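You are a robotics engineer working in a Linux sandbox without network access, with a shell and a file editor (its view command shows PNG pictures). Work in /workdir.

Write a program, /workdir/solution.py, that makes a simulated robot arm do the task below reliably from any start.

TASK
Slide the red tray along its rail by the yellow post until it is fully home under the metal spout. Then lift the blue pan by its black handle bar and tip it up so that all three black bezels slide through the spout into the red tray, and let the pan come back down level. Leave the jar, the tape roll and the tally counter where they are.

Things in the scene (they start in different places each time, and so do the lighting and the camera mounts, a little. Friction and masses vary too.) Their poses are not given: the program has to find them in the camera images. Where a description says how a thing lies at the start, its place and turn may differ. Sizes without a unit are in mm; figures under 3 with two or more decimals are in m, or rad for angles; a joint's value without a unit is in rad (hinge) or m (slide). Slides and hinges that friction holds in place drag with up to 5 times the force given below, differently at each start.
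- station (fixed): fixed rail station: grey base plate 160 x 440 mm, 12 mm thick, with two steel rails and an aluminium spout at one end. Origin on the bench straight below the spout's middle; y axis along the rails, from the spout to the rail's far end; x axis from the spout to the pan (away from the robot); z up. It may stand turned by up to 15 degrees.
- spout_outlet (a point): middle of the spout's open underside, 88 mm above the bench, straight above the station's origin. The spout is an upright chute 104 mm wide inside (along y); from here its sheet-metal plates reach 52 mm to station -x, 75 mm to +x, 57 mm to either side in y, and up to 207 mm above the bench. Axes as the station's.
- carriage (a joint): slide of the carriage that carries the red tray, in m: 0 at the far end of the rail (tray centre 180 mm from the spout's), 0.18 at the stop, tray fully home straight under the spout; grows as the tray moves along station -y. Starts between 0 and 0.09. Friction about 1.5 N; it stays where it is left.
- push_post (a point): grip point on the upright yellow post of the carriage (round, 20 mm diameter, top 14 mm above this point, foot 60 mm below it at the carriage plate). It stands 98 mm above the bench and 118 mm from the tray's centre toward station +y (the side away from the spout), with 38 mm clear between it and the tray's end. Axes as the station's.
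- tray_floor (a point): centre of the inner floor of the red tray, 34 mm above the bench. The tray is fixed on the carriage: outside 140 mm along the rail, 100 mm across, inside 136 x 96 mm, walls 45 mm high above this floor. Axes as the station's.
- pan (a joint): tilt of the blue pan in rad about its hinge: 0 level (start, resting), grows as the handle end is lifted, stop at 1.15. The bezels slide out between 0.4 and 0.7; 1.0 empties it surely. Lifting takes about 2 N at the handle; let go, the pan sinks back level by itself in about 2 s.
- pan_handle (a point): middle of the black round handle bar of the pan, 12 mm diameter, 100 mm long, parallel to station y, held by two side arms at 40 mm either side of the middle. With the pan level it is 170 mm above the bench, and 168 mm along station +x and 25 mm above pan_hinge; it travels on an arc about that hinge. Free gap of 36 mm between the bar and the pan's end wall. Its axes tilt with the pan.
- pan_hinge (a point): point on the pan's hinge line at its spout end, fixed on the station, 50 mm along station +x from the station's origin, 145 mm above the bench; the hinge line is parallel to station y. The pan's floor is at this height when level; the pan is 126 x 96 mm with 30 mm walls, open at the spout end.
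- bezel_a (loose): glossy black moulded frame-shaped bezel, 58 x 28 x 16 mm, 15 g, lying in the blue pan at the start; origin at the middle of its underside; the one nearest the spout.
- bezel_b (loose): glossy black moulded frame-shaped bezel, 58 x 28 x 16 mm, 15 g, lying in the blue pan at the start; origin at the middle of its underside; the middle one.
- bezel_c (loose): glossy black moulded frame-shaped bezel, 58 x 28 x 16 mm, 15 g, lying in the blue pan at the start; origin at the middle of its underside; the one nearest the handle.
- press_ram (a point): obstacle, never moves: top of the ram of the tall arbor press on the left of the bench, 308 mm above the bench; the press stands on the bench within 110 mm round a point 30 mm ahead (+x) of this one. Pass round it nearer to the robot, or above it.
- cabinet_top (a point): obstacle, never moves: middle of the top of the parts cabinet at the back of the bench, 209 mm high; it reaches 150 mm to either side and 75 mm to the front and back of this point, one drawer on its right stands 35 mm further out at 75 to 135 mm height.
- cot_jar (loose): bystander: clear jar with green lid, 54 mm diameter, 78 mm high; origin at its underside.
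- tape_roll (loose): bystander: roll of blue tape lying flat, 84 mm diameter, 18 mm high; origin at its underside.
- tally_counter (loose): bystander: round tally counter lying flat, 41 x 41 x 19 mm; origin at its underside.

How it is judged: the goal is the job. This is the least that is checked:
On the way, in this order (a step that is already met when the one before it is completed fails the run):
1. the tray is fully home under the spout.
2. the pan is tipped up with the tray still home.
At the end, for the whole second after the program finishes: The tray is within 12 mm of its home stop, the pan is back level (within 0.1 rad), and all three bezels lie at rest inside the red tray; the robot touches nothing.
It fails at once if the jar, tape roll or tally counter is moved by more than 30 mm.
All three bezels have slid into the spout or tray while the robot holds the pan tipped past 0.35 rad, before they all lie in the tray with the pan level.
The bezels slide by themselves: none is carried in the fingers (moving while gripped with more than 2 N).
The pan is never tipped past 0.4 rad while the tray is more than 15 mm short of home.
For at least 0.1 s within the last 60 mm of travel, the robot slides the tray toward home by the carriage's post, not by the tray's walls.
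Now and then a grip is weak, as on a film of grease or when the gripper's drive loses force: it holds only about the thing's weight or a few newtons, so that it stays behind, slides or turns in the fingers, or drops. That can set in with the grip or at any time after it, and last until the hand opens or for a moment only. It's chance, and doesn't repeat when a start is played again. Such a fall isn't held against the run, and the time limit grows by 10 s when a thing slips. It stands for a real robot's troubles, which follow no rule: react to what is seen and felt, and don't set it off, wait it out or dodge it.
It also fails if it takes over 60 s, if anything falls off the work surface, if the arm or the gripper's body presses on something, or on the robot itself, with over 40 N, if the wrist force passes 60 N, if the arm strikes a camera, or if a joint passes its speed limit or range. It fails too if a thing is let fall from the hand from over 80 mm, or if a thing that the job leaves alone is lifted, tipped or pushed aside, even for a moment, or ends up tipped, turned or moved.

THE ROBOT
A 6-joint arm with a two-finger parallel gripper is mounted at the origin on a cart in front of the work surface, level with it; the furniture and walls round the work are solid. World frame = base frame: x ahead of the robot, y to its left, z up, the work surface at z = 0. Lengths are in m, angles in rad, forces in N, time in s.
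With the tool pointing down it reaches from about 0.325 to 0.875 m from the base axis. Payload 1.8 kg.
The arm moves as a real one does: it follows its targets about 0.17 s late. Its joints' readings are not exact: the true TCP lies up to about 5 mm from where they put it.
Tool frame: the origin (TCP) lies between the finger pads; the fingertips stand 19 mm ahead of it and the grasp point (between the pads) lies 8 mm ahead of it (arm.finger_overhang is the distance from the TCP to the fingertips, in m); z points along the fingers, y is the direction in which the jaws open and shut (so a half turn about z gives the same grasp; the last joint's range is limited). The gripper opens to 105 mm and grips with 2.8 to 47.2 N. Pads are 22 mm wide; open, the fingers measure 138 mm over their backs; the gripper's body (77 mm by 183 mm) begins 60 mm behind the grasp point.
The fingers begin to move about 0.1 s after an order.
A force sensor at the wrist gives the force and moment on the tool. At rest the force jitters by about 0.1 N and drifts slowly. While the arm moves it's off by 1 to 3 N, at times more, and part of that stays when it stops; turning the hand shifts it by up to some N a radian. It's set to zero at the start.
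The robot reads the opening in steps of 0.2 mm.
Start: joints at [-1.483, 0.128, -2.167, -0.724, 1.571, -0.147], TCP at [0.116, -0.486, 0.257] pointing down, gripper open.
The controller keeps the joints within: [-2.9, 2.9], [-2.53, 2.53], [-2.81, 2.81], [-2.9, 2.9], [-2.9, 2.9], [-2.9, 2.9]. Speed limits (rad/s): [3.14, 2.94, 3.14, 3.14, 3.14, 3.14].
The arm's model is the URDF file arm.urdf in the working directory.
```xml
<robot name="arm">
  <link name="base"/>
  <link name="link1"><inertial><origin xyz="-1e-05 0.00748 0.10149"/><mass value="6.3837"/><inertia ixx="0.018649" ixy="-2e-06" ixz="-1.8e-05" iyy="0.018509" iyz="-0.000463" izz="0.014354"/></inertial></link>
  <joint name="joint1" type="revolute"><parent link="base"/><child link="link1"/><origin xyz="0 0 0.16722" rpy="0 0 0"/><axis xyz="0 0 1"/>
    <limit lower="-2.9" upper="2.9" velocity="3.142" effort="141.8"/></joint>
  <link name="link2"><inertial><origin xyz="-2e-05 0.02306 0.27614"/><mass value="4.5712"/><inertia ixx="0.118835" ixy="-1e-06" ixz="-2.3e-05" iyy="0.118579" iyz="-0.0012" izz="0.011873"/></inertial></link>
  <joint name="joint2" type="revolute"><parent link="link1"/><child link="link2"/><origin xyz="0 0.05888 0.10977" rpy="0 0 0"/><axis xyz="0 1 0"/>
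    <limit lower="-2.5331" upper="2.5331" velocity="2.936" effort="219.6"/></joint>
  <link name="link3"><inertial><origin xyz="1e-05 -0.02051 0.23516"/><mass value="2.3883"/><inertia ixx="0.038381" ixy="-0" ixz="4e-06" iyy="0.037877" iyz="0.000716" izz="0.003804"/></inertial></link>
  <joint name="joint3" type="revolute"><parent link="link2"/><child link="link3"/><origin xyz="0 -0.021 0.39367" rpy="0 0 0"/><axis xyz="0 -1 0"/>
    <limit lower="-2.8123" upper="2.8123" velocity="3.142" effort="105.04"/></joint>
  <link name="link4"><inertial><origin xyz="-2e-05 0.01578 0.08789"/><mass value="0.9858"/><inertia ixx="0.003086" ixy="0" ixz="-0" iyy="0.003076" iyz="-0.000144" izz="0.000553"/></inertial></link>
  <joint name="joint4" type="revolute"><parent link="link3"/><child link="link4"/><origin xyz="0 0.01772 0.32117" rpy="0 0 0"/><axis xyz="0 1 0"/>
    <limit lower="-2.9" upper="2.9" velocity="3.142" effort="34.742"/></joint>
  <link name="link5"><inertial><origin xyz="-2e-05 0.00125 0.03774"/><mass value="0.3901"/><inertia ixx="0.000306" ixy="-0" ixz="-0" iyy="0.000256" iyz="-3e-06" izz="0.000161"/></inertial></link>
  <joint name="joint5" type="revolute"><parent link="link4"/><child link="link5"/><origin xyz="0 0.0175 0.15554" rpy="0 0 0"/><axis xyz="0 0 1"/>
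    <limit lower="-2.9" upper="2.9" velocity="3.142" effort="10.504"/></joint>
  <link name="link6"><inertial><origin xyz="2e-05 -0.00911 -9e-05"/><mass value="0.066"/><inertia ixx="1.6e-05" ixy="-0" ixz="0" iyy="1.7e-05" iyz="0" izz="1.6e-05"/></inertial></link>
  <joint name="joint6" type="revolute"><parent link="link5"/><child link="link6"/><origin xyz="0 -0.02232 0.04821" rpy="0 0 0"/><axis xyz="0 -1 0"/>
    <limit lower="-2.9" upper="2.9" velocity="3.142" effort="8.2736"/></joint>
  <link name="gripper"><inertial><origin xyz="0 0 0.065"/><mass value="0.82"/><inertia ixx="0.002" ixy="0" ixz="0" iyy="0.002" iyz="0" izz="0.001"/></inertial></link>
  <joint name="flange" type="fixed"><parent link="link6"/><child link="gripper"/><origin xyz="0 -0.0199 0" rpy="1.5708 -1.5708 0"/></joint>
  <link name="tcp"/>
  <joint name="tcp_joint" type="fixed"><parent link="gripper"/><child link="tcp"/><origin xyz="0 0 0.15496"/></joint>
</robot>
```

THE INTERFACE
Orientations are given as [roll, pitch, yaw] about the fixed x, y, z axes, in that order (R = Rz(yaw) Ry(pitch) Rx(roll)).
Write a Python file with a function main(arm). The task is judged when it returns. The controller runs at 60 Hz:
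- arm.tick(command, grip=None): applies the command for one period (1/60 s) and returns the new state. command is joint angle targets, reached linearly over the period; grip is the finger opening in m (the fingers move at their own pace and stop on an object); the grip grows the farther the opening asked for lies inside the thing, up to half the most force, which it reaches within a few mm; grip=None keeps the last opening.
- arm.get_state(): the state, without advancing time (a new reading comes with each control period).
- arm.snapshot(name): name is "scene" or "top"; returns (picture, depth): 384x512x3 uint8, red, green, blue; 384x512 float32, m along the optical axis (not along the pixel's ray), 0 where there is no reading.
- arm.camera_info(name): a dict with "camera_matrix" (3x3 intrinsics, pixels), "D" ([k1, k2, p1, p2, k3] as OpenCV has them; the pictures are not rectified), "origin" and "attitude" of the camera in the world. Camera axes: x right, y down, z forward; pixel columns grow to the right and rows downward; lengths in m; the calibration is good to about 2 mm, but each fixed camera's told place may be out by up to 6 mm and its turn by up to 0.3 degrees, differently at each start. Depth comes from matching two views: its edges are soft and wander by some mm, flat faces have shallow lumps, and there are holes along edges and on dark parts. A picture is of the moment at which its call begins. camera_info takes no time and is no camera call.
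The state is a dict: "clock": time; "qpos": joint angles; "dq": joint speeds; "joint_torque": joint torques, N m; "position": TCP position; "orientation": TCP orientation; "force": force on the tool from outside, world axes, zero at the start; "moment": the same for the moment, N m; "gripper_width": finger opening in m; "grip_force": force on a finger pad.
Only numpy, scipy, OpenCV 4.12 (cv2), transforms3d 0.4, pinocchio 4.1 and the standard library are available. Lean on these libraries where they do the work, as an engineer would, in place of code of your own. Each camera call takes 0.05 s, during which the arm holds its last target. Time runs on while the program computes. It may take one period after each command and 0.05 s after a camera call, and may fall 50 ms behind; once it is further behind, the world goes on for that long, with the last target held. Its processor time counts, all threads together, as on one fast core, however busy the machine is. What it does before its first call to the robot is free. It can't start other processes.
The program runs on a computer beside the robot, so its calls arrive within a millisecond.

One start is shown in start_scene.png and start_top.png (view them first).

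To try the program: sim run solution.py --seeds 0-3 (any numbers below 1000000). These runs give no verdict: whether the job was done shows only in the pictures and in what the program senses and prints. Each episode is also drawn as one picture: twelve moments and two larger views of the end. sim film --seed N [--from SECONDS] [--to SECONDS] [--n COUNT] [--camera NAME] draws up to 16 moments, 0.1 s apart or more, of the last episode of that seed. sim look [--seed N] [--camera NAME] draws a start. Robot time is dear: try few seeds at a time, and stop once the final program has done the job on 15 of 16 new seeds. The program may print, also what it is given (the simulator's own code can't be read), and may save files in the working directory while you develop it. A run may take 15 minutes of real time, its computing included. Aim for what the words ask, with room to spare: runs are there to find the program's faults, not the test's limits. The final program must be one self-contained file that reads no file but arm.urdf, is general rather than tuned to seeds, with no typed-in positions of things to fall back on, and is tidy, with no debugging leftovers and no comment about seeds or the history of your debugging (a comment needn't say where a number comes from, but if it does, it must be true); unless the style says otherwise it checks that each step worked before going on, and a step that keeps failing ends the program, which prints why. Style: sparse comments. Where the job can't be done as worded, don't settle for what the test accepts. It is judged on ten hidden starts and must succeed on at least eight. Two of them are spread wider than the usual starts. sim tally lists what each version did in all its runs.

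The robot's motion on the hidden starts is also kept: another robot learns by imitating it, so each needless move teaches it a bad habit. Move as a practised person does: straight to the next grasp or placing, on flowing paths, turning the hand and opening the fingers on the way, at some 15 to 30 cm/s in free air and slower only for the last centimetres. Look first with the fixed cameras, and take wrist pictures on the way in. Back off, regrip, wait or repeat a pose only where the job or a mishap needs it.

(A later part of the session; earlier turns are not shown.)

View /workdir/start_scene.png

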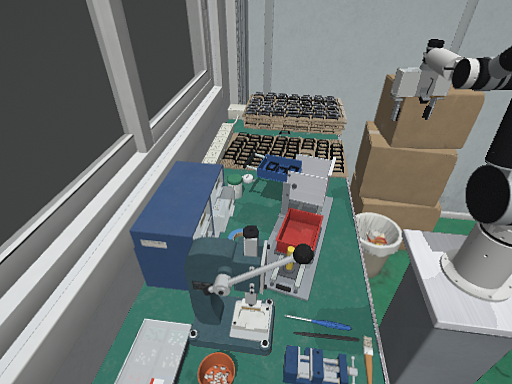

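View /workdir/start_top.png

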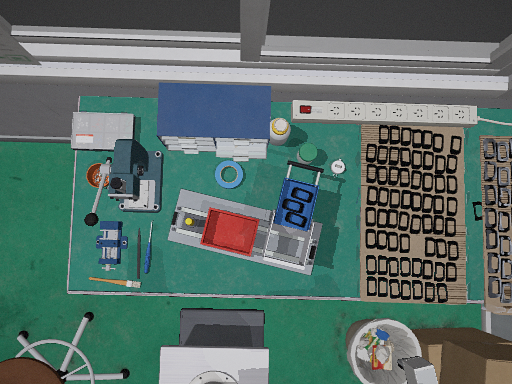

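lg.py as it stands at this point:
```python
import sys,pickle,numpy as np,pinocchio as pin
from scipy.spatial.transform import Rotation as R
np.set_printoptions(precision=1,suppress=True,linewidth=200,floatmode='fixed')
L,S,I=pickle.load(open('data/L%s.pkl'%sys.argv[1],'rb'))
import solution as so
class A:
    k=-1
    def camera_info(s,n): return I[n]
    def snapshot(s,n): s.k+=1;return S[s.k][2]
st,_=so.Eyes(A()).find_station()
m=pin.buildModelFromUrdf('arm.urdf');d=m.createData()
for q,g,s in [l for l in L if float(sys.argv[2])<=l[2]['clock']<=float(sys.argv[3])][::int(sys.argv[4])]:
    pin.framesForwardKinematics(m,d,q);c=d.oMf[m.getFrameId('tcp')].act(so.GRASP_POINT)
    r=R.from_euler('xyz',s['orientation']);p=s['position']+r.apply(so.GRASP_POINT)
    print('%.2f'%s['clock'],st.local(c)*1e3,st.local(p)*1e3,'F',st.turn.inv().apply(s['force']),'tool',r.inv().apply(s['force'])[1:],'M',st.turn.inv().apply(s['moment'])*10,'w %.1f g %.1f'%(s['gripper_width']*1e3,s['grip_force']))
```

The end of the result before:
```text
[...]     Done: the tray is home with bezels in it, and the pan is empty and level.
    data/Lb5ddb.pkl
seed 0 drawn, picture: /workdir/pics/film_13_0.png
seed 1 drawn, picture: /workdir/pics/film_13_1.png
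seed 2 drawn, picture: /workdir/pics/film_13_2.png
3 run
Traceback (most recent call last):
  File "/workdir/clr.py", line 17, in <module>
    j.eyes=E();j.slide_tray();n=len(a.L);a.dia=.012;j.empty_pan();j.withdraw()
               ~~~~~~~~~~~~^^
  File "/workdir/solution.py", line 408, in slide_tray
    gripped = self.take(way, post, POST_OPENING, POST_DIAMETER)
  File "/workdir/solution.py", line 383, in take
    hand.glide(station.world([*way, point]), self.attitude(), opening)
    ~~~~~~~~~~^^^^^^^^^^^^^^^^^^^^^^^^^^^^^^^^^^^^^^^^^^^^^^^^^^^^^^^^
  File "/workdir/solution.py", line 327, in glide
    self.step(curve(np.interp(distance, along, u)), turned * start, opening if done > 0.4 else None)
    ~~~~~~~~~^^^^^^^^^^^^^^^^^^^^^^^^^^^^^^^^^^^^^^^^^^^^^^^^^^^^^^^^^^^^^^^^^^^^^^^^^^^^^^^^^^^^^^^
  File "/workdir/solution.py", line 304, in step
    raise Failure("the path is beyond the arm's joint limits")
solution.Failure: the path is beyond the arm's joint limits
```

```bash
cd /workdir; python lg.py 0638e 4.3 5.0 1;python lg.py 0638e 5 7.3 5; echo; python lg.py c2145 4.2 4.8 1; python lg.py c2145 4.8 6.6 5;python lg.py c2145 8.4 9.8 3
```

View /workdir/pics/film_13_1.png

```text
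4.30 [ -2.3 287.8  95.9] [ -2.4 287.8  96.2] F [-1.5 -0.7 -0.0] tool [1.5 0.0] M [-0.2  0.2 -0.3] w 27.6 g 0.0
4.32 [ -2.3 287.8  95.9] [ -2.4 287.8  96.1] F [-1.4 -0.8 -0.0] tool [1.4 0.0] M [-0.1  0.2 -0.2] w 27.2 g 0.0
4.33 [ -2.3 287.8  95.9] [ -2.4 287.8  96.1] F [-1.6 -0.7  0.1] tool [ 1.6 -0.1] M [-0.1  0.1 -0.2] w 26.6 g 0.0
4.35 [ -2.3 287.8  95.9] [ -2.4 287.8  96.1] F [-1.6 -0.7  0.1] tool [ 1.7 -0.1] M [-0.1  0.1 -0.2] w 26.2 g 0.0
4.37 [ -2.3 287.8  95.9] [ -2.4 287.8  96.1] F [ 0.1 -0.7 -0.1] tool [-0.1  0.1] M [ 0.2 -3.2 -0.1] w 25.7 g 1.1
4.38 [ -2.2 287.8  96.0] [ -2.2 287.8  96.2] F [ 4.1 -0.4 -2.8] tool [-4.1  2.8] M [ 0.2 -9.0  0.0] w 25.1 g 2.6
4.40 [ -2.1 287.8  96.0] [ -2.1 287.8  96.2] F [ 9.4 -0.4 -7.0] tool [-9.4  7.0] M [  0.8 -19.2   0.3] w 24.7 g 5.6
4.42 [ -1.9 287.8  96.0] [ -2.0 287.8  96.3] F [ 14.6  -0.5 -11.4] tool [-14.6  11.4] M [  1.2 -27.0   0.6] w 24.3 g 7.8
4.43 [ -1.8 287.8  96.1] [ -1.9 287.7  96.3] F [ 20.1  -0.3 -15.3] tool [-20.1  15.3] M [  1.7 -37.0   0.9] w 23.8 g 10.7
4.45 [ -1.7 287.8  96.1] [ -1.7 287.7  96.4] F [ 25.3  -0.1 -18.9] tool [-25.3  18.9] M [  2.3 -46.1   1.2] w 23.4 g 13.3
4.47 [ -1.6 287.8  96.1] [ -1.6 287.7  96.4] F [ 30.0  -0.0 -22.6] tool [-30.0  22.6] M [  2.5 -54.2   1.3] w 23.0 g 15.7
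4.48 [ -1.4 287.8  96.2] [ -1.7 287.8  96.3] F [ 15.8  -1.3 -12.8] tool [-15.8  12.8] M [ -0.3 -29.5   0.4] w 23.6 g 8.6
4.50 [ -1.3 287.8  96.2] [ -1.8 287.8  96.2] F [ 8.0 -2.0 -6.4] tool [-8.0  6.4] M [ -2.0 -16.1   0.1] w 24.1 g 4.7
4.52 [ -1.2 287.8  96.3] [ -1.8 287.8  96.1] F [ 5.4 -2.0 -3.5] tool [-5.4  3.5] M [ -2.1 -11.4  -0.0] w 24.3 g 3.3
4.53 [ -1.0 287.8  96.3] [ -1.8 287.8  96.1] F [ 5.0 -2.1 -3.3] tool [-5.0  3.3] M [ -2.3 -10.9  -0.1] w 24.3 g 3.2
4.55 [ -0.9 287.8  96.3] [ -1.8 287.8  96.1] F [ 6.9 -2.0 -4.3] tool [-6.9  4.3] M [ -1.9 -14.2   0.0] w 24.3 g 4.1
4.57 [ -0.8 287.8  96.4] [ -1.7 287.8  96.2] F [10.0 -1.9 -6.1] tool [-10.0   6.1] M [ -1.5 -19.3   0.2] w 24.1 g 5.6
4.58 [ -0.8 287.8  96.4] [ -1.7 287.8  96.2] F [14.2 -1.8 -8.5] tool [-14.2   8.5] M [ -1.1 -26.7   0.4] w 23.6 g 7.7
4.60 [ -0.8 287.8  96.4] [ -1.6 287.8  96.3] F [ 18.7  -1.6 -11.7] tool [-18.7  11.7] M [ -0.4 -34.5   0.7] w 23.2 g 10.0
4.62 [ -0.8 287.8  96.4] [ -1.4 287.8  96.3] F [ 20.4  -2.0 -15.5] tool [-20.4  15.5] M [ -1.4 -37.1   0.6] w 23.0 g 10.8
4.63 [ -0.8 287.8  96.4] [ -1.2 287.8  96.4] F [ 22.5  -2.6 -19.7] tool [-22.5  19.7] M [ -2.3 -39.7   0.6] w 22.6 g 11.6
4.65 [ -0.8 287.8  96.4] [ -1.0 287.8  96.4] F [ 24.8  -3.5 -23.6] tool [-24.8  23.7] M [ -3.0 -43.7   0.7] w 22.2 g 12.8
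4.67 [ -0.8 287.8  96.4] [ -0.9 287.8  96.4] F [ 27.4  -2.4 -26.7] tool [-27.4  26.7] M [ -1.0 -48.6   0.8] w 21.5 g 14.2
4.68 [ -0.8 287.8  96.4] [ -0.7 287.8  96.5] F [ 29.8  -2.1 -28.4] tool [-29.8  28.4] M [ -0.7 -52.7   1.1] w 21.1 g 15.4
4.70 [ -0.8 287.8  96.4] [ -0.5 287.8  96.5] F [ 31.6  -2.4 -29.6] tool [-31.6  29.6] M [ -0.9 -55.9   1.2] w 20.7 g 16.3
4.72 [ -0.8 287.8  96.4] [ -0.3 287.8  96.5] F [ 33.1  -2.1 -30.2] tool [-33.1  30.3] M [ -0.7 -58.6   1.3] w 20.3 g 17.0
4.73 [ -0.8 287.8  96.4] [ -0.1 287.8  96.5] F [ 34.7  -2.0 -30.8] tool [-34.7  30.9] M [ -0.6 -61.4   1.3] w 19.8 g 17.8
4.75 [ -0.8 287.8  96.4] [  0.1 287.8  96.4] F [ 31.6  -2.2 -28.8] tool [-31.5  28.9] M [ -1.5 -55.1   1.2] w 19.6 g 23.6
4.77 [ -0.8 287.8  96.4] [  0.1 287.8  96.4] F [ 28.1  -3.0 -25.4] tool [-28.0  25.5] M [ -3.3 -49.3   0.9] w 19.6 g 23.6
4.78 [ -0.8 287.8  96.4] [  0.1 287.8  96.4] F [ 27.0  -3.1 -22.5] tool [-27.0  22.6] M [ -3.1 -47.9   0.9] w 19.6 g 23.6
4.80 [ -0.8 287.8  96.4] [  0.1 287.8  96.4] F [ 26.6  -3.0 -21.2] tool [-26.6  21.2] M [ -3.4 -47.0   0.9] w 19.6 g 23.6
4.82 [ -0.8 287.8  96.4] [  0.1 287.8  96.4] F [ 26.5  -3.0 -21.0] tool [-26.5  21.1] M [ -3.4 -46.8   0.9] w 19.6 g 23.6
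4.83 [ -0.8 287.8  96.4] [  0.1 287.8  96.4] F [ 26.5  -3.1 -21.0] tool [-26.5  21.1] M [ -3.5 -47.0   0.9] w 19.6 g 23.6
4.85 [ -0.8 287.8  96.4] [  0.1 287.8  96.4] F [ 26.6  -3.1 -21.1] tool [-26.5  21.1] M [ -3.4 -47.0   0.9] w 19.6 g 23.6
4.87 [ -0.8 287.8  96.4] [  0.1 287.8  96.4] F [ 26.6  -3.2 -21.1] tool [-26.6  21.1] M [ -3.5 -47.0   0.9] w 19.6 g 23.6
4.88 [ -0.8 287.8  96.4] [  0.1 287.8  96.4] F [ 26.5  -3.2 -21.1] tool [-26.4  21.2] M [ -3.3 -46.9   0.9] w 19.6 g 23.6
4.90 [ -0.2 287.8  96.5] [  0.1 287.8  96.4] F [ 26.5  -3.2 -20.9] tool [-26.4  21.0] M [ -3.4 -47.0   0.9] w 19.6 g 23.6
4.92 [  0.3 287.7  96.6] [  0.1 287.8  96.4] F [ 26.6  -3.1 -21.1] tool [-26.6  21.2] M [ -3.5 -46.9   0.9] w 19.6 g 23.6
4.93 [  0.9 287.5  96.8] [  0.1 287.8  96.4] F [ 26.5  -3.1 -21.0] tool [-26.4  21.1] M [ -3.4 -47.0   0.9] w 19.6 g 23.6
4.95 [  1.4 287.2  96.9] [  0.1 287.8  96.4] F [ 26.6  -3.2 -21.0] tool [-26.5  21.1] M [ -3.4 -46.9   0.9] w 19.6 g 23.6
4.97 [  1.9 286.7  97.0] [  0.1 287.8  96.4] F [ 26.4  -3.1 -21.1] tool [-26.4  21.2] M [ -3.4 -46.9   0.8] w 19.6 g 23.6
4.98 [  2.4 286.0  97.0] [  0.1 287.8  96.4] F [ 26.1  -3.4 -21.0] tool [-26.0  21.0] M [ -3.5 -46.6   0.8] w 19.6 g 23.6
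5.00 [  2.9 285.0  97.0] [  0.2 287.8  96.4] F [ 23.3  -4.1 -21.0] tool [-23.2  21.1] M [ -4.8 -41.2   0.6] w 19.6 g 23.6
5.00 [  2.9 285.0  97.0] [  0.2 287.8  96.4] F [ 23.3  -4.1 -21.0] tool [-23.2  21.1] M [ -4.8 -41.2   0.6] w 19.6 g 23.6
5.08 [  2.2 279.6  95.5] [  0.2 287.8  96.3] F [ 16.0  -4.9 -13.4] tool [-15.9  13.4] M [ -7.4 -28.3   0.3] w 19.6 g 23.6
5.17 [  1.1 273.8  95.4] [  0.4 287.6  96.2] F [ 2.9  6.5 -0.5] tool [-2.9  0.5] M [12.7 -4.6 -0.8] w 19.4 g 23.7
5.25 [  1.9 265.9  98.1] [  0.6 285.5  96.0] F [-18.6   7.3  17.2] tool [ 18.5 -17.2] M [12.2 34.6 -2.2] w 19.6 g 23.7
5.33 [  1.6 255.5  99.2] [  0.7 280.4  95.9] F [-25.2   6.6  29.8] tool [ 25.1 -29.8] M [12.2 46.0 -2.7] w 19.6 g 23.8
5.42 [  1.1 243.4  99.8] [  0.5 272.4  96.1] F [-13.6   6.8  14.5] tool [ 13.6 -14.5] M [13.1 25.8 -2.4] w 19.6 g 23.7
5.50 [  0.9 230.9 100.0] [  0.4 261.7  96.2] F [-3.8  6.4  2.2] tool [ 3.8 -2.2] M [13.8  7.3 -2.1] w 19.4 g 23.7
5.58 [  0.8 218.4 100.0] [  0.3 249.8  96.3] F [-0.1  7.3 -2.3] tool [0.1 2.3] M [13.8  1.8 -1.7] w 19.4 g 23.6
5.67 [  0.8 205.9 100.0] [  0.3 237.4  96.3] F [-0.6  6.3 -2.0] tool [0.6 2.0] M [13.8  2.2 -1.6] w 19.4 g 23.6
5.75 [  0.7 193.4 100.0] [  0.3 225.0  96.3] F [-2.1  8.6 -1.1] tool [2.1 1.2] M [13.7  4.1 -1.6] w 19.4 g 23.6
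5.83 [  0.7 180.9 100.0] [  0.3 212.5  96.3] F [-3.1  6.9  0.8] tool [ 3.0 -0.8] M [13.7  6.3 -1.8] w 19.4 g 23.6
5.92 [  0.6 168.5 100.0] [  0.3 200.1  96.3] F [-5.6  7.5  1.4] tool [ 5.5 -1.3] M [13.6  8.6 -1.7] w 19.4 g 23.6
6.00 [  0.5 156.0 100.0] [  0.3 187.6  96.3] F [-6.7  5.6  3.8] tool [ 6.6 -3.8] M [13.6 10.6 -1.8] w 19.4 g 23.6
6.08 [  0.4 144.2 100.0] [  0.3 175.1  96.3] F [-5.4  6.3  4.7] tool [ 5.4 -4.7] M [13.4 12.2 -1.9] w 19.6 g 23.6
6.17 [  0.3 134.5 100.1] [  0.3 162.9  96.3] F [-6.4  6.4  4.4] tool [ 6.3 -4.4] M [13.3 12.7 -1.8] w 19.6 g 23.6
6.25 [  0.2 127.2 100.1] [  0.3 151.7  96.3] F [-6.5  7.3  4.6] tool [ 6.4 -4.6] M [13.0 11.8 -1.8] w 19.4 g 23.6
6.33 [  0.1 122.4 100.2] [  0.3 142.3  96.3] F [-5.8  6.0  2.0] tool [ 5.8 -2.0] M [12.6 10.1 -1.4] w 19.4 g 23.6
6.42 [  0.0 119.8 100.2] [  0.3 135.2  96.3] F [-4.5  6.4  2.3] tool [ 4.4 -2.3] M [12.3  8.4 -1.4] w 19.4 g 23.6
6.50 [  0.0 118.2 100.2] [  0.3 130.3  96.3] F [-3.5  5.4  1.0] tool [ 3.4 -0.9] M [12.1  7.3 -1.3] w 19.4 g 23.6
6.58 [  0.0 116.7 100.2] [  0.3 127.3  96.3] F [-3.9  6.1  1.6] tool [ 3.9 -1.5] M [12.1  7.1 -1.2] w 19.4 g 23.6
6.67 [  0.1 115.2 100.2] [  0.3 125.3  96.3] F [-4.1  5.9  1.9] tool [ 4.0 -1.9] M [12.2  7.5 -1.2] w 19.4 g 23.6
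6.75 [  0.1 113.7 100.2] [  0.3 123.7  96.3] F [-3.7  6.1  1.6] tool [ 3.7 -1.6] M [12.2  7.3 -1.5] w 19.4 g 23.6
6.83 [  0.1 112.2 100.2] [  0.3 122.1  96.3] F [-3.8  6.4  0.6] tool [ 3.8 -0.6] M [12.3  7.0 -1.4] w 19.4 g 23.6
6.92 [  0.2 110.7 100.2] [  0.3 120.6  96.3] F [-3.7  6.4  0.8] tool [ 3.7 -0.7] M [12.2  6.1 -1.4] w 19.4 g 23.6
7.00 [  0.2 110.1 100.2] [  0.3 120.3  96.3] F [-6.8 17.1  6.0] tool [ 6.6 -5.8] M [31.8 13.2 -1.6] w 19.6 g 23.7
7.08 [  0.2 110.1 100.2] [  0.4 118.7  96.4] F [-0.5 -3.2  0.8] tool [ 0.5 -0.8] M [-2.4 -0.6 -0.2] w 21.7 g 0.0
7.17 [  0.2 110.1 100.2] [  0.4 116.4  96.6] F [-2.0 -0.3 -0.5] tool [2.0 0.5] M [-0.1  0.2 -0.2] w 34.2 g 0.0
7.30 [ -0.7 110.6  99.9] [  1.0 113.2  98.3] F [-1.6 -1.6 -0.4] tool [1.6 0.4] M [-0.2  0.2 -0.2] w 45.2 g 0.0

4.20 [ -2.7 245.2  95.7] [ -2.7 245.4  95.9] F [ 3.4 -0.5  0.2] tool [-3.4 -0.2] M [-0.1 -1.0  0.1] w 24.7 g 0.0
4.22 [ -2.7 245.2  95.7] [ -2.8 245.3  95.9] F [ 3.4 -0.5  0.1] tool [-3.4 -0.1] M [-0.1 -1.1  0.0] w 24.3 g 0.0
4.23 [ -2.7 245.2  95.7] [ -2.9 245.3  95.8] F [ 3.4 -0.6  0.0] tool [-3.4 -0.0] M [-0.3 -1.0  0.1] w 23.6 g 0.0
4.25 [ -2.7 245.2  95.7] [ -2.9 245.3  95.8] F [ 3.4 -0.5  0.1] tool [-3.4 -0.1] M [-0.2 -1.1  0.1] w 23.2 g 0.0
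4.27 [ -2.7 245.2  95.7] [ -2.9 245.3  95.7] F [ 3.5 -0.5  0.0] tool [-3.5 -0.0] M [-0.2 -1.0  0.1] w 22.8 g 0.0
4.28 [ -2.7 245.2  95.7] [ -2.9 245.3  95.7] F [ 3.4 -0.4 -0.1] tool [-3.4  0.1] M [-0.2 -1.0  0.0] w 22.2 g 0.0
4.30 [ -2.7 245.2  95.7] [ -2.9 245.3  95.7] F [ 4.8 -0.4 -0.3] tool [-4.8  0.3] M [-0.1 -4.0  0.2] w 21.7 g 0.9
4.32 [ -2.7 245.2  95.7] [ -2.8 245.3  95.8] F [ 9.3 -0.1 -2.6] tool [-9.3  2.5] M [  0.2 -10.9   0.3] w 21.3 g 2.7
4.33 [ -3.2 245.2  96.4] [ -2.7 245.3  95.9] F [14.2 -0.2 -6.6] tool [-14.2   6.5] M [  0.6 -20.4   0.6] w 20.7 g 5.5
4.35 [ -3.7 245.2  97.0] [ -2.5 245.3  95.9] F [ 18.8  -0.6 -11.7] tool [-18.8  11.6] M [  0.5 -27.4   0.8] w 20.3 g 7.6
4.37 [ -4.2 245.2  97.6] [ -2.4 245.3  96.0] F [ 23.5  -0.3 -15.9] tool [-23.6  15.9] M [  0.8 -36.4   1.0] w 19.8 g 10.4
4.38 [ -4.2 245.2  97.6] [ -2.4 245.3  96.0] F [ 24.8  -0.4 -17.3] tool [-24.9  17.2] M [  0.9 -38.0   1.1] w 19.6 g 23.7
4.40 [ -4.2 245.2  97.6] [ -2.4 245.3  96.0] F [ 24.1  -0.6 -17.7] tool [-24.2  17.7] M [  0.4 -36.7   1.0] w 19.6 g 23.6
4.42 [ -4.2 245.2  97.6] [ -2.4 245.3  96.0] F [ 24.2  -0.6 -18.3] tool [-24.2  18.2] M [  0.4 -36.6   1.1] w 19.6 g 23.6
4.43 [ -4.2 245.2  97.6] [ -2.4 245.3  96.0] F [ 18.6  -0.9 -14.5] tool [-18.6  14.5] M [ -0.1 -27.0   0.7] w 20.0 g 7.5
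4.45 [ -4.2 245.2  97.6] [ -2.5 245.3  96.0] F [ 17.0  -0.7 -12.7] tool [-17.0  12.7] M [ -0.3 -24.2   0.6] w 20.3 g 6.7
4.47 [ -4.2 245.2  97.6] [ -2.6 245.3  95.9] F [ 19.2  -0.1 -12.9] tool [-19.2  12.8] M [  1.0 -28.6   0.8] w 20.5 g 7.9
4.48 [ -4.2 245.2  97.6] [ -2.6 245.3  96.0] F [ 22.4   0.1 -15.5] tool [-22.5  15.5] M [  1.5 -34.0   0.9] w 20.3 g 9.5
4.50 [ -4.2 245.2  97.6] [ -2.6 245.3  96.0] F [ 26.3   0.2 -19.2] tool [-26.3  19.2] M [  1.9 -40.3   1.2] w 20.0 g 11.4
4.52 [ -4.2 245.2  97.6] [ -2.5 245.3  96.1] F [ 30.2   0.2 -23.3] tool [-30.3  23.3] M [  2.4 -47.1   1.5] w 19.8 g 13.5
4.53 [ -4.2 245.2  97.6] [ -2.5 245.3  96.1] F [ 32.2   0.2 -26.0] tool [-32.2  26.0] M [  2.4 -50.1   1.4] w 19.6 g 23.7
4.55 [ -4.2 245.2  97.6] [ -2.5 245.3  96.1] F [ 32.3   0.3 -25.9] tool [-32.3  25.9] M [  2.3 -50.2   1.4] w 19.6 g 23.6
4.57 [ -4.2 245.2  97.6] [ -2.5 245.2  96.1] F [ 32.3   0.2 -26.0] tool [-32.4  25.9] M [  2.5 -50.2   1.5] w 19.6 g 23.6
4.58 [ -4.2 245.2  97.6] [ -2.5 245.2  96.1] F [ 32.3   0.2 -26.0] tool [-32.3  25.9] M [  2.3 -50.2   1.5] w 19.6 g 23.6
4.60 [ -4.2 245.2  97.6] [ -2.5 245.3  96.1] F [ 32.3   0.2 -26.0] tool [-32.3  26.0] M [  2.5 -50.2   1.5] w 19.6 g 23.6
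4.62 [ -4.2 245.2  97.6] [ -2.5 245.3  96.1] F [ 32.2   0.0 -26.0] tool [-32.2  26.0] M [  2.4 -50.1   1.5] w 19.6 g 23.6
4.63 [ -4.2 245.2  97.6] [ -2.5 245.2  96.1] F [ 32.3   0.2 -25.9] tool [-32.3  25.9] M [  2.4 -50.3   1.5] w 19.6 g 23.6
4.65 [ -4.2 245.2  97.6] [ -2.5 245.3  96.1] F [ 32.3   0.3 -25.9] tool [-32.3  25.9] M [  2.5 -50.1   1.5] w 19.6 g 23.6
4.67 [ -4.2 245.2  97.6] [ -2.5 245.2  96.1] F [ 32.3   0.0 -26.0] tool [-32.3  26.0] M [  2.4 -50.2   1.5] w 19.6 g 23.6
4.68 [ -4.2 245.2  97.6] [ -2.5 245.3  96.1] F [ 32.1   0.1 -25.8] tool [-32.1  25.8] M [  2.4 -50.2   1.5] w 19.6 g 23.6
4.70 [ -3.9 245.2  97.2] [ -2.5 245.3  96.1] F [ 32.2   0.2 -25.9] tool [-32.2  25.9] M [  2.4 -50.2   1.5] w 19.6 g 23.6
4.72 [ -3.5 245.1  96.7] [ -2.5 245.2  96.1] F [ 32.2   0.2 -25.9] tool [-32.2  25.9] M [  2.4 -50.2   1.5] w 19.6 g 23.6
4.73 [ -3.2 244.9  96.3] [ -2.5 245.3  96.1] F [ 32.3   0.1 -26.0] tool [-32.3  26.0] M [  2.5 -50.2   1.4] w 19.6 g 23.6
4.75 [ -2.8 244.5  96.0] [ -2.5 245.2  96.1] F [ 32.3   0.1 -25.8] tool [-32.3  25.8] M [  2.3 -50.2   1.5] w 19.6 g 23.6
4.77 [ -2.4 244.0  96.0] [ -2.5 245.2  96.1] F [ 32.2   0.1 -26.0] tool [-32.2  26.0] M [  2.4 -50.2   1.5] w 19.6 g 23.6
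4.78 [ -1.9 243.3  96.0] [ -2.5 245.2  96.1] F [ 32.2   0.1 -26.0] tool [-32.2  26.0] M [  2.4 -50.2   1.5] w 19.6 g 23.6
4.80 [ -1.5 242.2  95.9] [ -2.5 245.3  96.1] F [ 32.3   0.2 -26.0] tool [-32.3  26.0] M [  2.4 -50.3   1.4] w 19.6 g 23.6
4.80 [ -1.5 242.2  95.9] [ -2.5 245.3  96.1] F [ 32.3   0.2 -26.0] tool [-32.3  26.0] M [  2.4 -50.3   1.4] w 19.6 g 23.6
4.88 [ -1.2 236.9  94.8] [ -2.4 245.3  96.0] F [ 27.1  -0.6 -20.8] tool [-27.1  20.8] M [  0.9 -40.9   1.2] w 19.6 g 23.6
4.97 [ -1.6 231.2  94.5] [ -2.1 244.6  95.8] F [7.0 4.8 0.7] tool [-7.0 -0.7] M [ 9.0 -4.1 -0.2] w 19.6 g 23.7
5.05 [ -0.9 223.3  96.6] [ -2.1 241.3  95.7] F [1.6 4.5 9.8] tool [-1.6 -9.8] M [ 8.5  5.6 -0.8] w 19.6 g 23.7
5.13 [ -0.4 212.9  98.6] [ -2.0 235.8  95.5] F [-8.2  4.4 22.8] tool [  8.1 -22.8] M [ 8.2 22.0 -1.4] w 19.6 g 23.7
5.22 [ -0.7 200.8  99.2] [ -2.0 227.9  95.5] F [-6.4  4.4 24.1] tool [  6.3 -24.1] M [ 8.2 21.5 -1.4] w 19.6 g 23.7
5.30 [ -0.9 188.3  99.6] [ -2.1 217.5  95.7] F [3.6 4.8 8.6] tool [-3.7 -8.6] M [ 9.4  2.7 -0.9] w 19.6 g 23.7
5.38 [ -0.9 175.8  99.6] [ -2.1 205.7  95.8] F [7.3 5.4 1.8] tool [-7.3 -1.8] M [ 9.6 -6.5 -0.5] w 19.6 g 23.6
5.47 [ -0.9 163.3  99.6] [ -2.1 193.4  95.8] F [8.0 4.7 0.2] tool [-8.1 -0.2] M [ 9.7 -8.5 -0.3] w 19.6 g 23.6
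5.55 [ -0.9 151.0  99.6] [ -2.1 180.9  95.8] F [7.9 5.5 2.0] tool [-7.9 -2.0] M [ 9.7 -7.5 -0.3] w 19.6 g 23.6
5.63 [ -0.9 139.9  99.6] [ -2.1 168.6  95.8] F [5.9 5.2 1.7] tool [-5.9 -1.7] M [ 9.5 -5.7 -0.4] w 19.6 g 23.6
5.72 [ -0.9 131.2  99.7] [ -2.1 156.7  95.8] F [7.0 3.5 3.3] tool [-7.0 -3.3] M [ 9.2 -4.3 -0.3] w 19.6 g 23.6
5.80 [ -0.9 124.9  99.7] [ -2.0 146.3  95.8] F [6.4 4.3 3.2] tool [-6.4 -3.2] M [ 8.8 -3.5 -0.3] w 19.6 g 23.6
5.88 [ -0.9 121.1  99.7] [ -2.0 137.8  95.8] F [6.2 3.4 3.8] tool [-6.2 -3.8] M [ 8.3 -3.5 -0.2] w 19.6 g 23.6
5.97 [ -0.9 119.1  99.7] [ -2.0 131.7  95.8] F [6.8 4.1 3.6] tool [-6.8 -3.6] M [ 8.2 -3.7 -0.1] w 19.6 g 23.6
6.05 [ -0.9 117.6  99.8] [ -2.0 127.7  95.8] F [6.0 4.1 2.6] tool [-6.0 -2.6] M [ 8.1 -4.0 -0.1] w 19.6 g 23.6
6.13 [ -0.9 116.1  99.8] [ -2.0 125.3  95.8] F [5.9 4.0 2.1] tool [-5.9 -2.1] M [ 8.1 -4.3 -0.1] w 19.6 g 23.6
6.22 [ -0.9 114.6  99.8] [ -2.0 123.5  95.8] F [6.4 3.4 2.4] tool [-6.4 -2.4] M [ 8.1 -4.5 -0.2] w 19.6 g 23.6
6.30 [ -0.9 113.1  99.8] [ -2.0 121.9  95.8] F [5.9 3.8 2.2] tool [-5.9 -2.3] M [ 8.0 -4.2 -0.2] w 19.6 g 23.6
6.38 [ -0.9 112.5  99.8] [ -2.0 121.7  95.9] F [ 4.9 13.8  5.2] tool [-5.0 -5.1] M [25.0 -1.7 -0.4] w 19.6 g 23.6
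6.47 [ -0.9 112.5  99.8] [ -2.2 120.4  95.8] F [ 2.5 -2.9 -0.1] tool [-2.5  0.1] M [-2.1 -0.8 -0.0] w 21.7 g 0.0
6.55 [ -0.9 112.5  99.8] [ -2.5 118.4  95.6] F [ 2.8 -1.0 -0.2] tool [-2.8  0.2] M [-0.2 -1.1  0.0] w 34.2 g 0.0
8.40 [213.8  -2.8 176.8] [209.9  -0.4 194.8] F [ 3.4 -1.0  0.4] tool [-3.4 -0.5] M [-0.4 -1.1  0.1] w 32.1 g 0.0
8.45 [213.8  -2.8 173.3] [211.8  -1.3 190.1] F [ 2.6 -1.0  0.1] tool [-2.6 -0.1] M [-0.3 -1.2  0.1] w 32.1 g 0.0
8.50 [213.8  -2.8 170.0] [213.4  -1.9 186.3] F [ 3.4 -0.4 -0.1] tool [-3.4  0.1] M [-0.3 -1.1  0.0] w 32.1 g 0.0
8.55 [213.8  -2.8 167.6] [214.9  -2.4 183.1] F [ 3.8 -0.8 -0.1] tool [-3.8  0.1] M [-0.2 -1.2  0.0] w 32.1 g 0.0
8.60 [213.8  -2.8 166.4] [215.6  -2.6 179.6] F [ 4.0 -1.2 -0.3] tool [-4.0  0.3] M [-0.3 -1.2  0.1] w 32.1 g 0.0
8.65 [213.8  -2.8 166.1] [215.3  -2.6 175.6] F [ 3.7 -2.1 -0.8] tool [-3.7  0.8] M [-0.2 -1.1  0.1] w 32.1 g 0.0
8.70 [213.8  -2.8 166.1] [214.8  -2.5 172.1] F [ 3.4 -1.2  0.1] tool [-3.4 -0.1] M [-0.2 -1.0  0.0] w 32.1 g 0.0
8.75 [213.8  -2.8 166.1] [214.4  -2.5 169.6] F [ 4.0 -0.2 -0.2] tool [-4.0  0.2] M [-0.1 -1.1  0.1] w 32.1 g 0.0
8.80 [213.8  -2.8 166.1] [214.2  -2.7 168.2] F [ 3.6 -0.5 -0.4] tool [-3.6  0.4] M [-0.2 -1.1  0.0] w 30.0 g 0.0
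8.85 [213.8  -2.8 166.1] [214.2  -2.7 167.6] F [ 3.1 -0.4 -0.3] tool [-3.1  0.3] M [-0.2 -1.0  0.0] w 27.4 g 0.0
8.90 [213.8  -2.8 166.1] [214.2  -2.8 167.5] F [ 3.3 -0.6 -0.0] tool [-3.3  0.0] M [-0.2 -1.0  0.0] w 25.5 g 0.0
8.95 [213.8  -2.8 166.1] [214.2  -2.8 167.4] F [ 3.1 -0.6  0.1] tool [-3.1 -0.1] M [-0.3 -1.1  0.0] w 23.8 g 0.0
9.00 [213.8  -2.8 166.1] [214.2  -2.9 167.4] F [ 3.3 -0.6  0.3] tool [-3.3 -0.3] M [-0.1 -1.1 -0.0] w 22.4 g 0.0
9.05 [213.8  -2.8 166.1] [214.1  -2.9 167.3] F [ 3.2 -0.8  0.1] tool [-3.2 -0.1] M [-0.3 -1.0  0.0] w 20.7 g 0.0
9.10 [213.8  -2.8 166.1] [214.1  -2.9 167.0] F [ 3.1 -0.6  0.1] tool [-3.1 -0.1] M [-0.3 -1.1  0.1] w 19.2 g 0.0
9.15 [213.8  -2.8 166.1] [214.0  -2.9 166.8] F [ 3.4 -0.6  0.2] tool [-3.4 -0.2] M [-0.2 -1.0  0.0] w 17.7 g 0.0
9.20 [214.5  -2.8 166.6] [214.4  -2.9 167.1] F [10.2 -0.4  0.0] tool [-10.2  -0.0] M [  0.7 -13.4   0.1] w 16.2 g 3.3
9.25 [215.5  -2.8 167.4] [214.9  -2.9 167.6] F [15.0  1.4  1.0] tool [-15.0  -1.0] M [  3.6 -22.5   0.2] w 14.8 g 5.8
9.30 [216.6  -2.9 168.2] [214.8  -3.0 167.3] F [ 5.2  0.9 -1.6] tool [-5.2  1.6] M [ 2.4 -4.1  0.2] w 15.6 g 0.8
9.35 [217.6  -2.9 169.1] [214.8  -3.1 167.2] F [ 4.1 -0.6  1.0] tool [-4.1 -1.0] M [-0.3 -1.9  0.1] w 15.6 g 0.2
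9.40 [217.6  -2.9 169.1] [215.1  -3.1 167.2] F [15.7 -1.3  1.5] tool [-15.7  -1.5] M [ -1.5 -24.1   0.0] w 14.8 g 6.3
9.45 [217.6  -2.9 169.1] [215.7  -3.2 167.7] F [13.6  1.5  0.9] tool [-13.6  -0.8] M [  3.5 -19.7   0.2] w 13.5 g 5.1
9.50 [217.6  -2.9 169.1] [216.3  -3.2 168.1] F [15.8  3.5  0.8] tool [-15.8  -0.7] M [  7.3 -24.1   0.3] w 12.0 g 6.2
9.55 [217.6  -2.9 169.1] [216.5  -3.2 168.1] F [12.6  4.9 -0.2] tool [-12.6   0.3] M [  9.9 -17.8   0.4] w 11.6 g 23.6
9.60 [217.6  -2.9 169.1] [216.5  -3.2 168.0] F [13.1  4.7  0.4] tool [-13.1  -0.4] M [  9.8 -18.5   0.4] w 11.6 g 23.6
9.65 [217.6  -2.9 169.1] [216.5  -3.2 168.0] F [13.3  4.5  0.5] tool [-13.3  -0.4] M [  9.6 -19.1   0.4] w 11.6 g 23.6
9.70 [217.8  -2.8 169.3] [216.5  -3.2 168.0] F [13.3  4.6  0.5] tool [-13.3  -0.4] M [  9.6 -19.2   0.4] w 11.6 g 23.6
9.75 [217.8  -2.6 169.9] [216.5  -3.2 168.0] F [13.2  4.5  0.4] tool [-13.2  -0.3] M [  9.6 -19.2   0.4] w 11.6 g 23.6
9.80 [215.7  -2.1 170.5] [216.5  -3.2 168.0] F [13.3  4.7  0.3] tool [-13.3  -0.2] M [  9.6 -19.2   0.4] w 11.6 g 23.6
```

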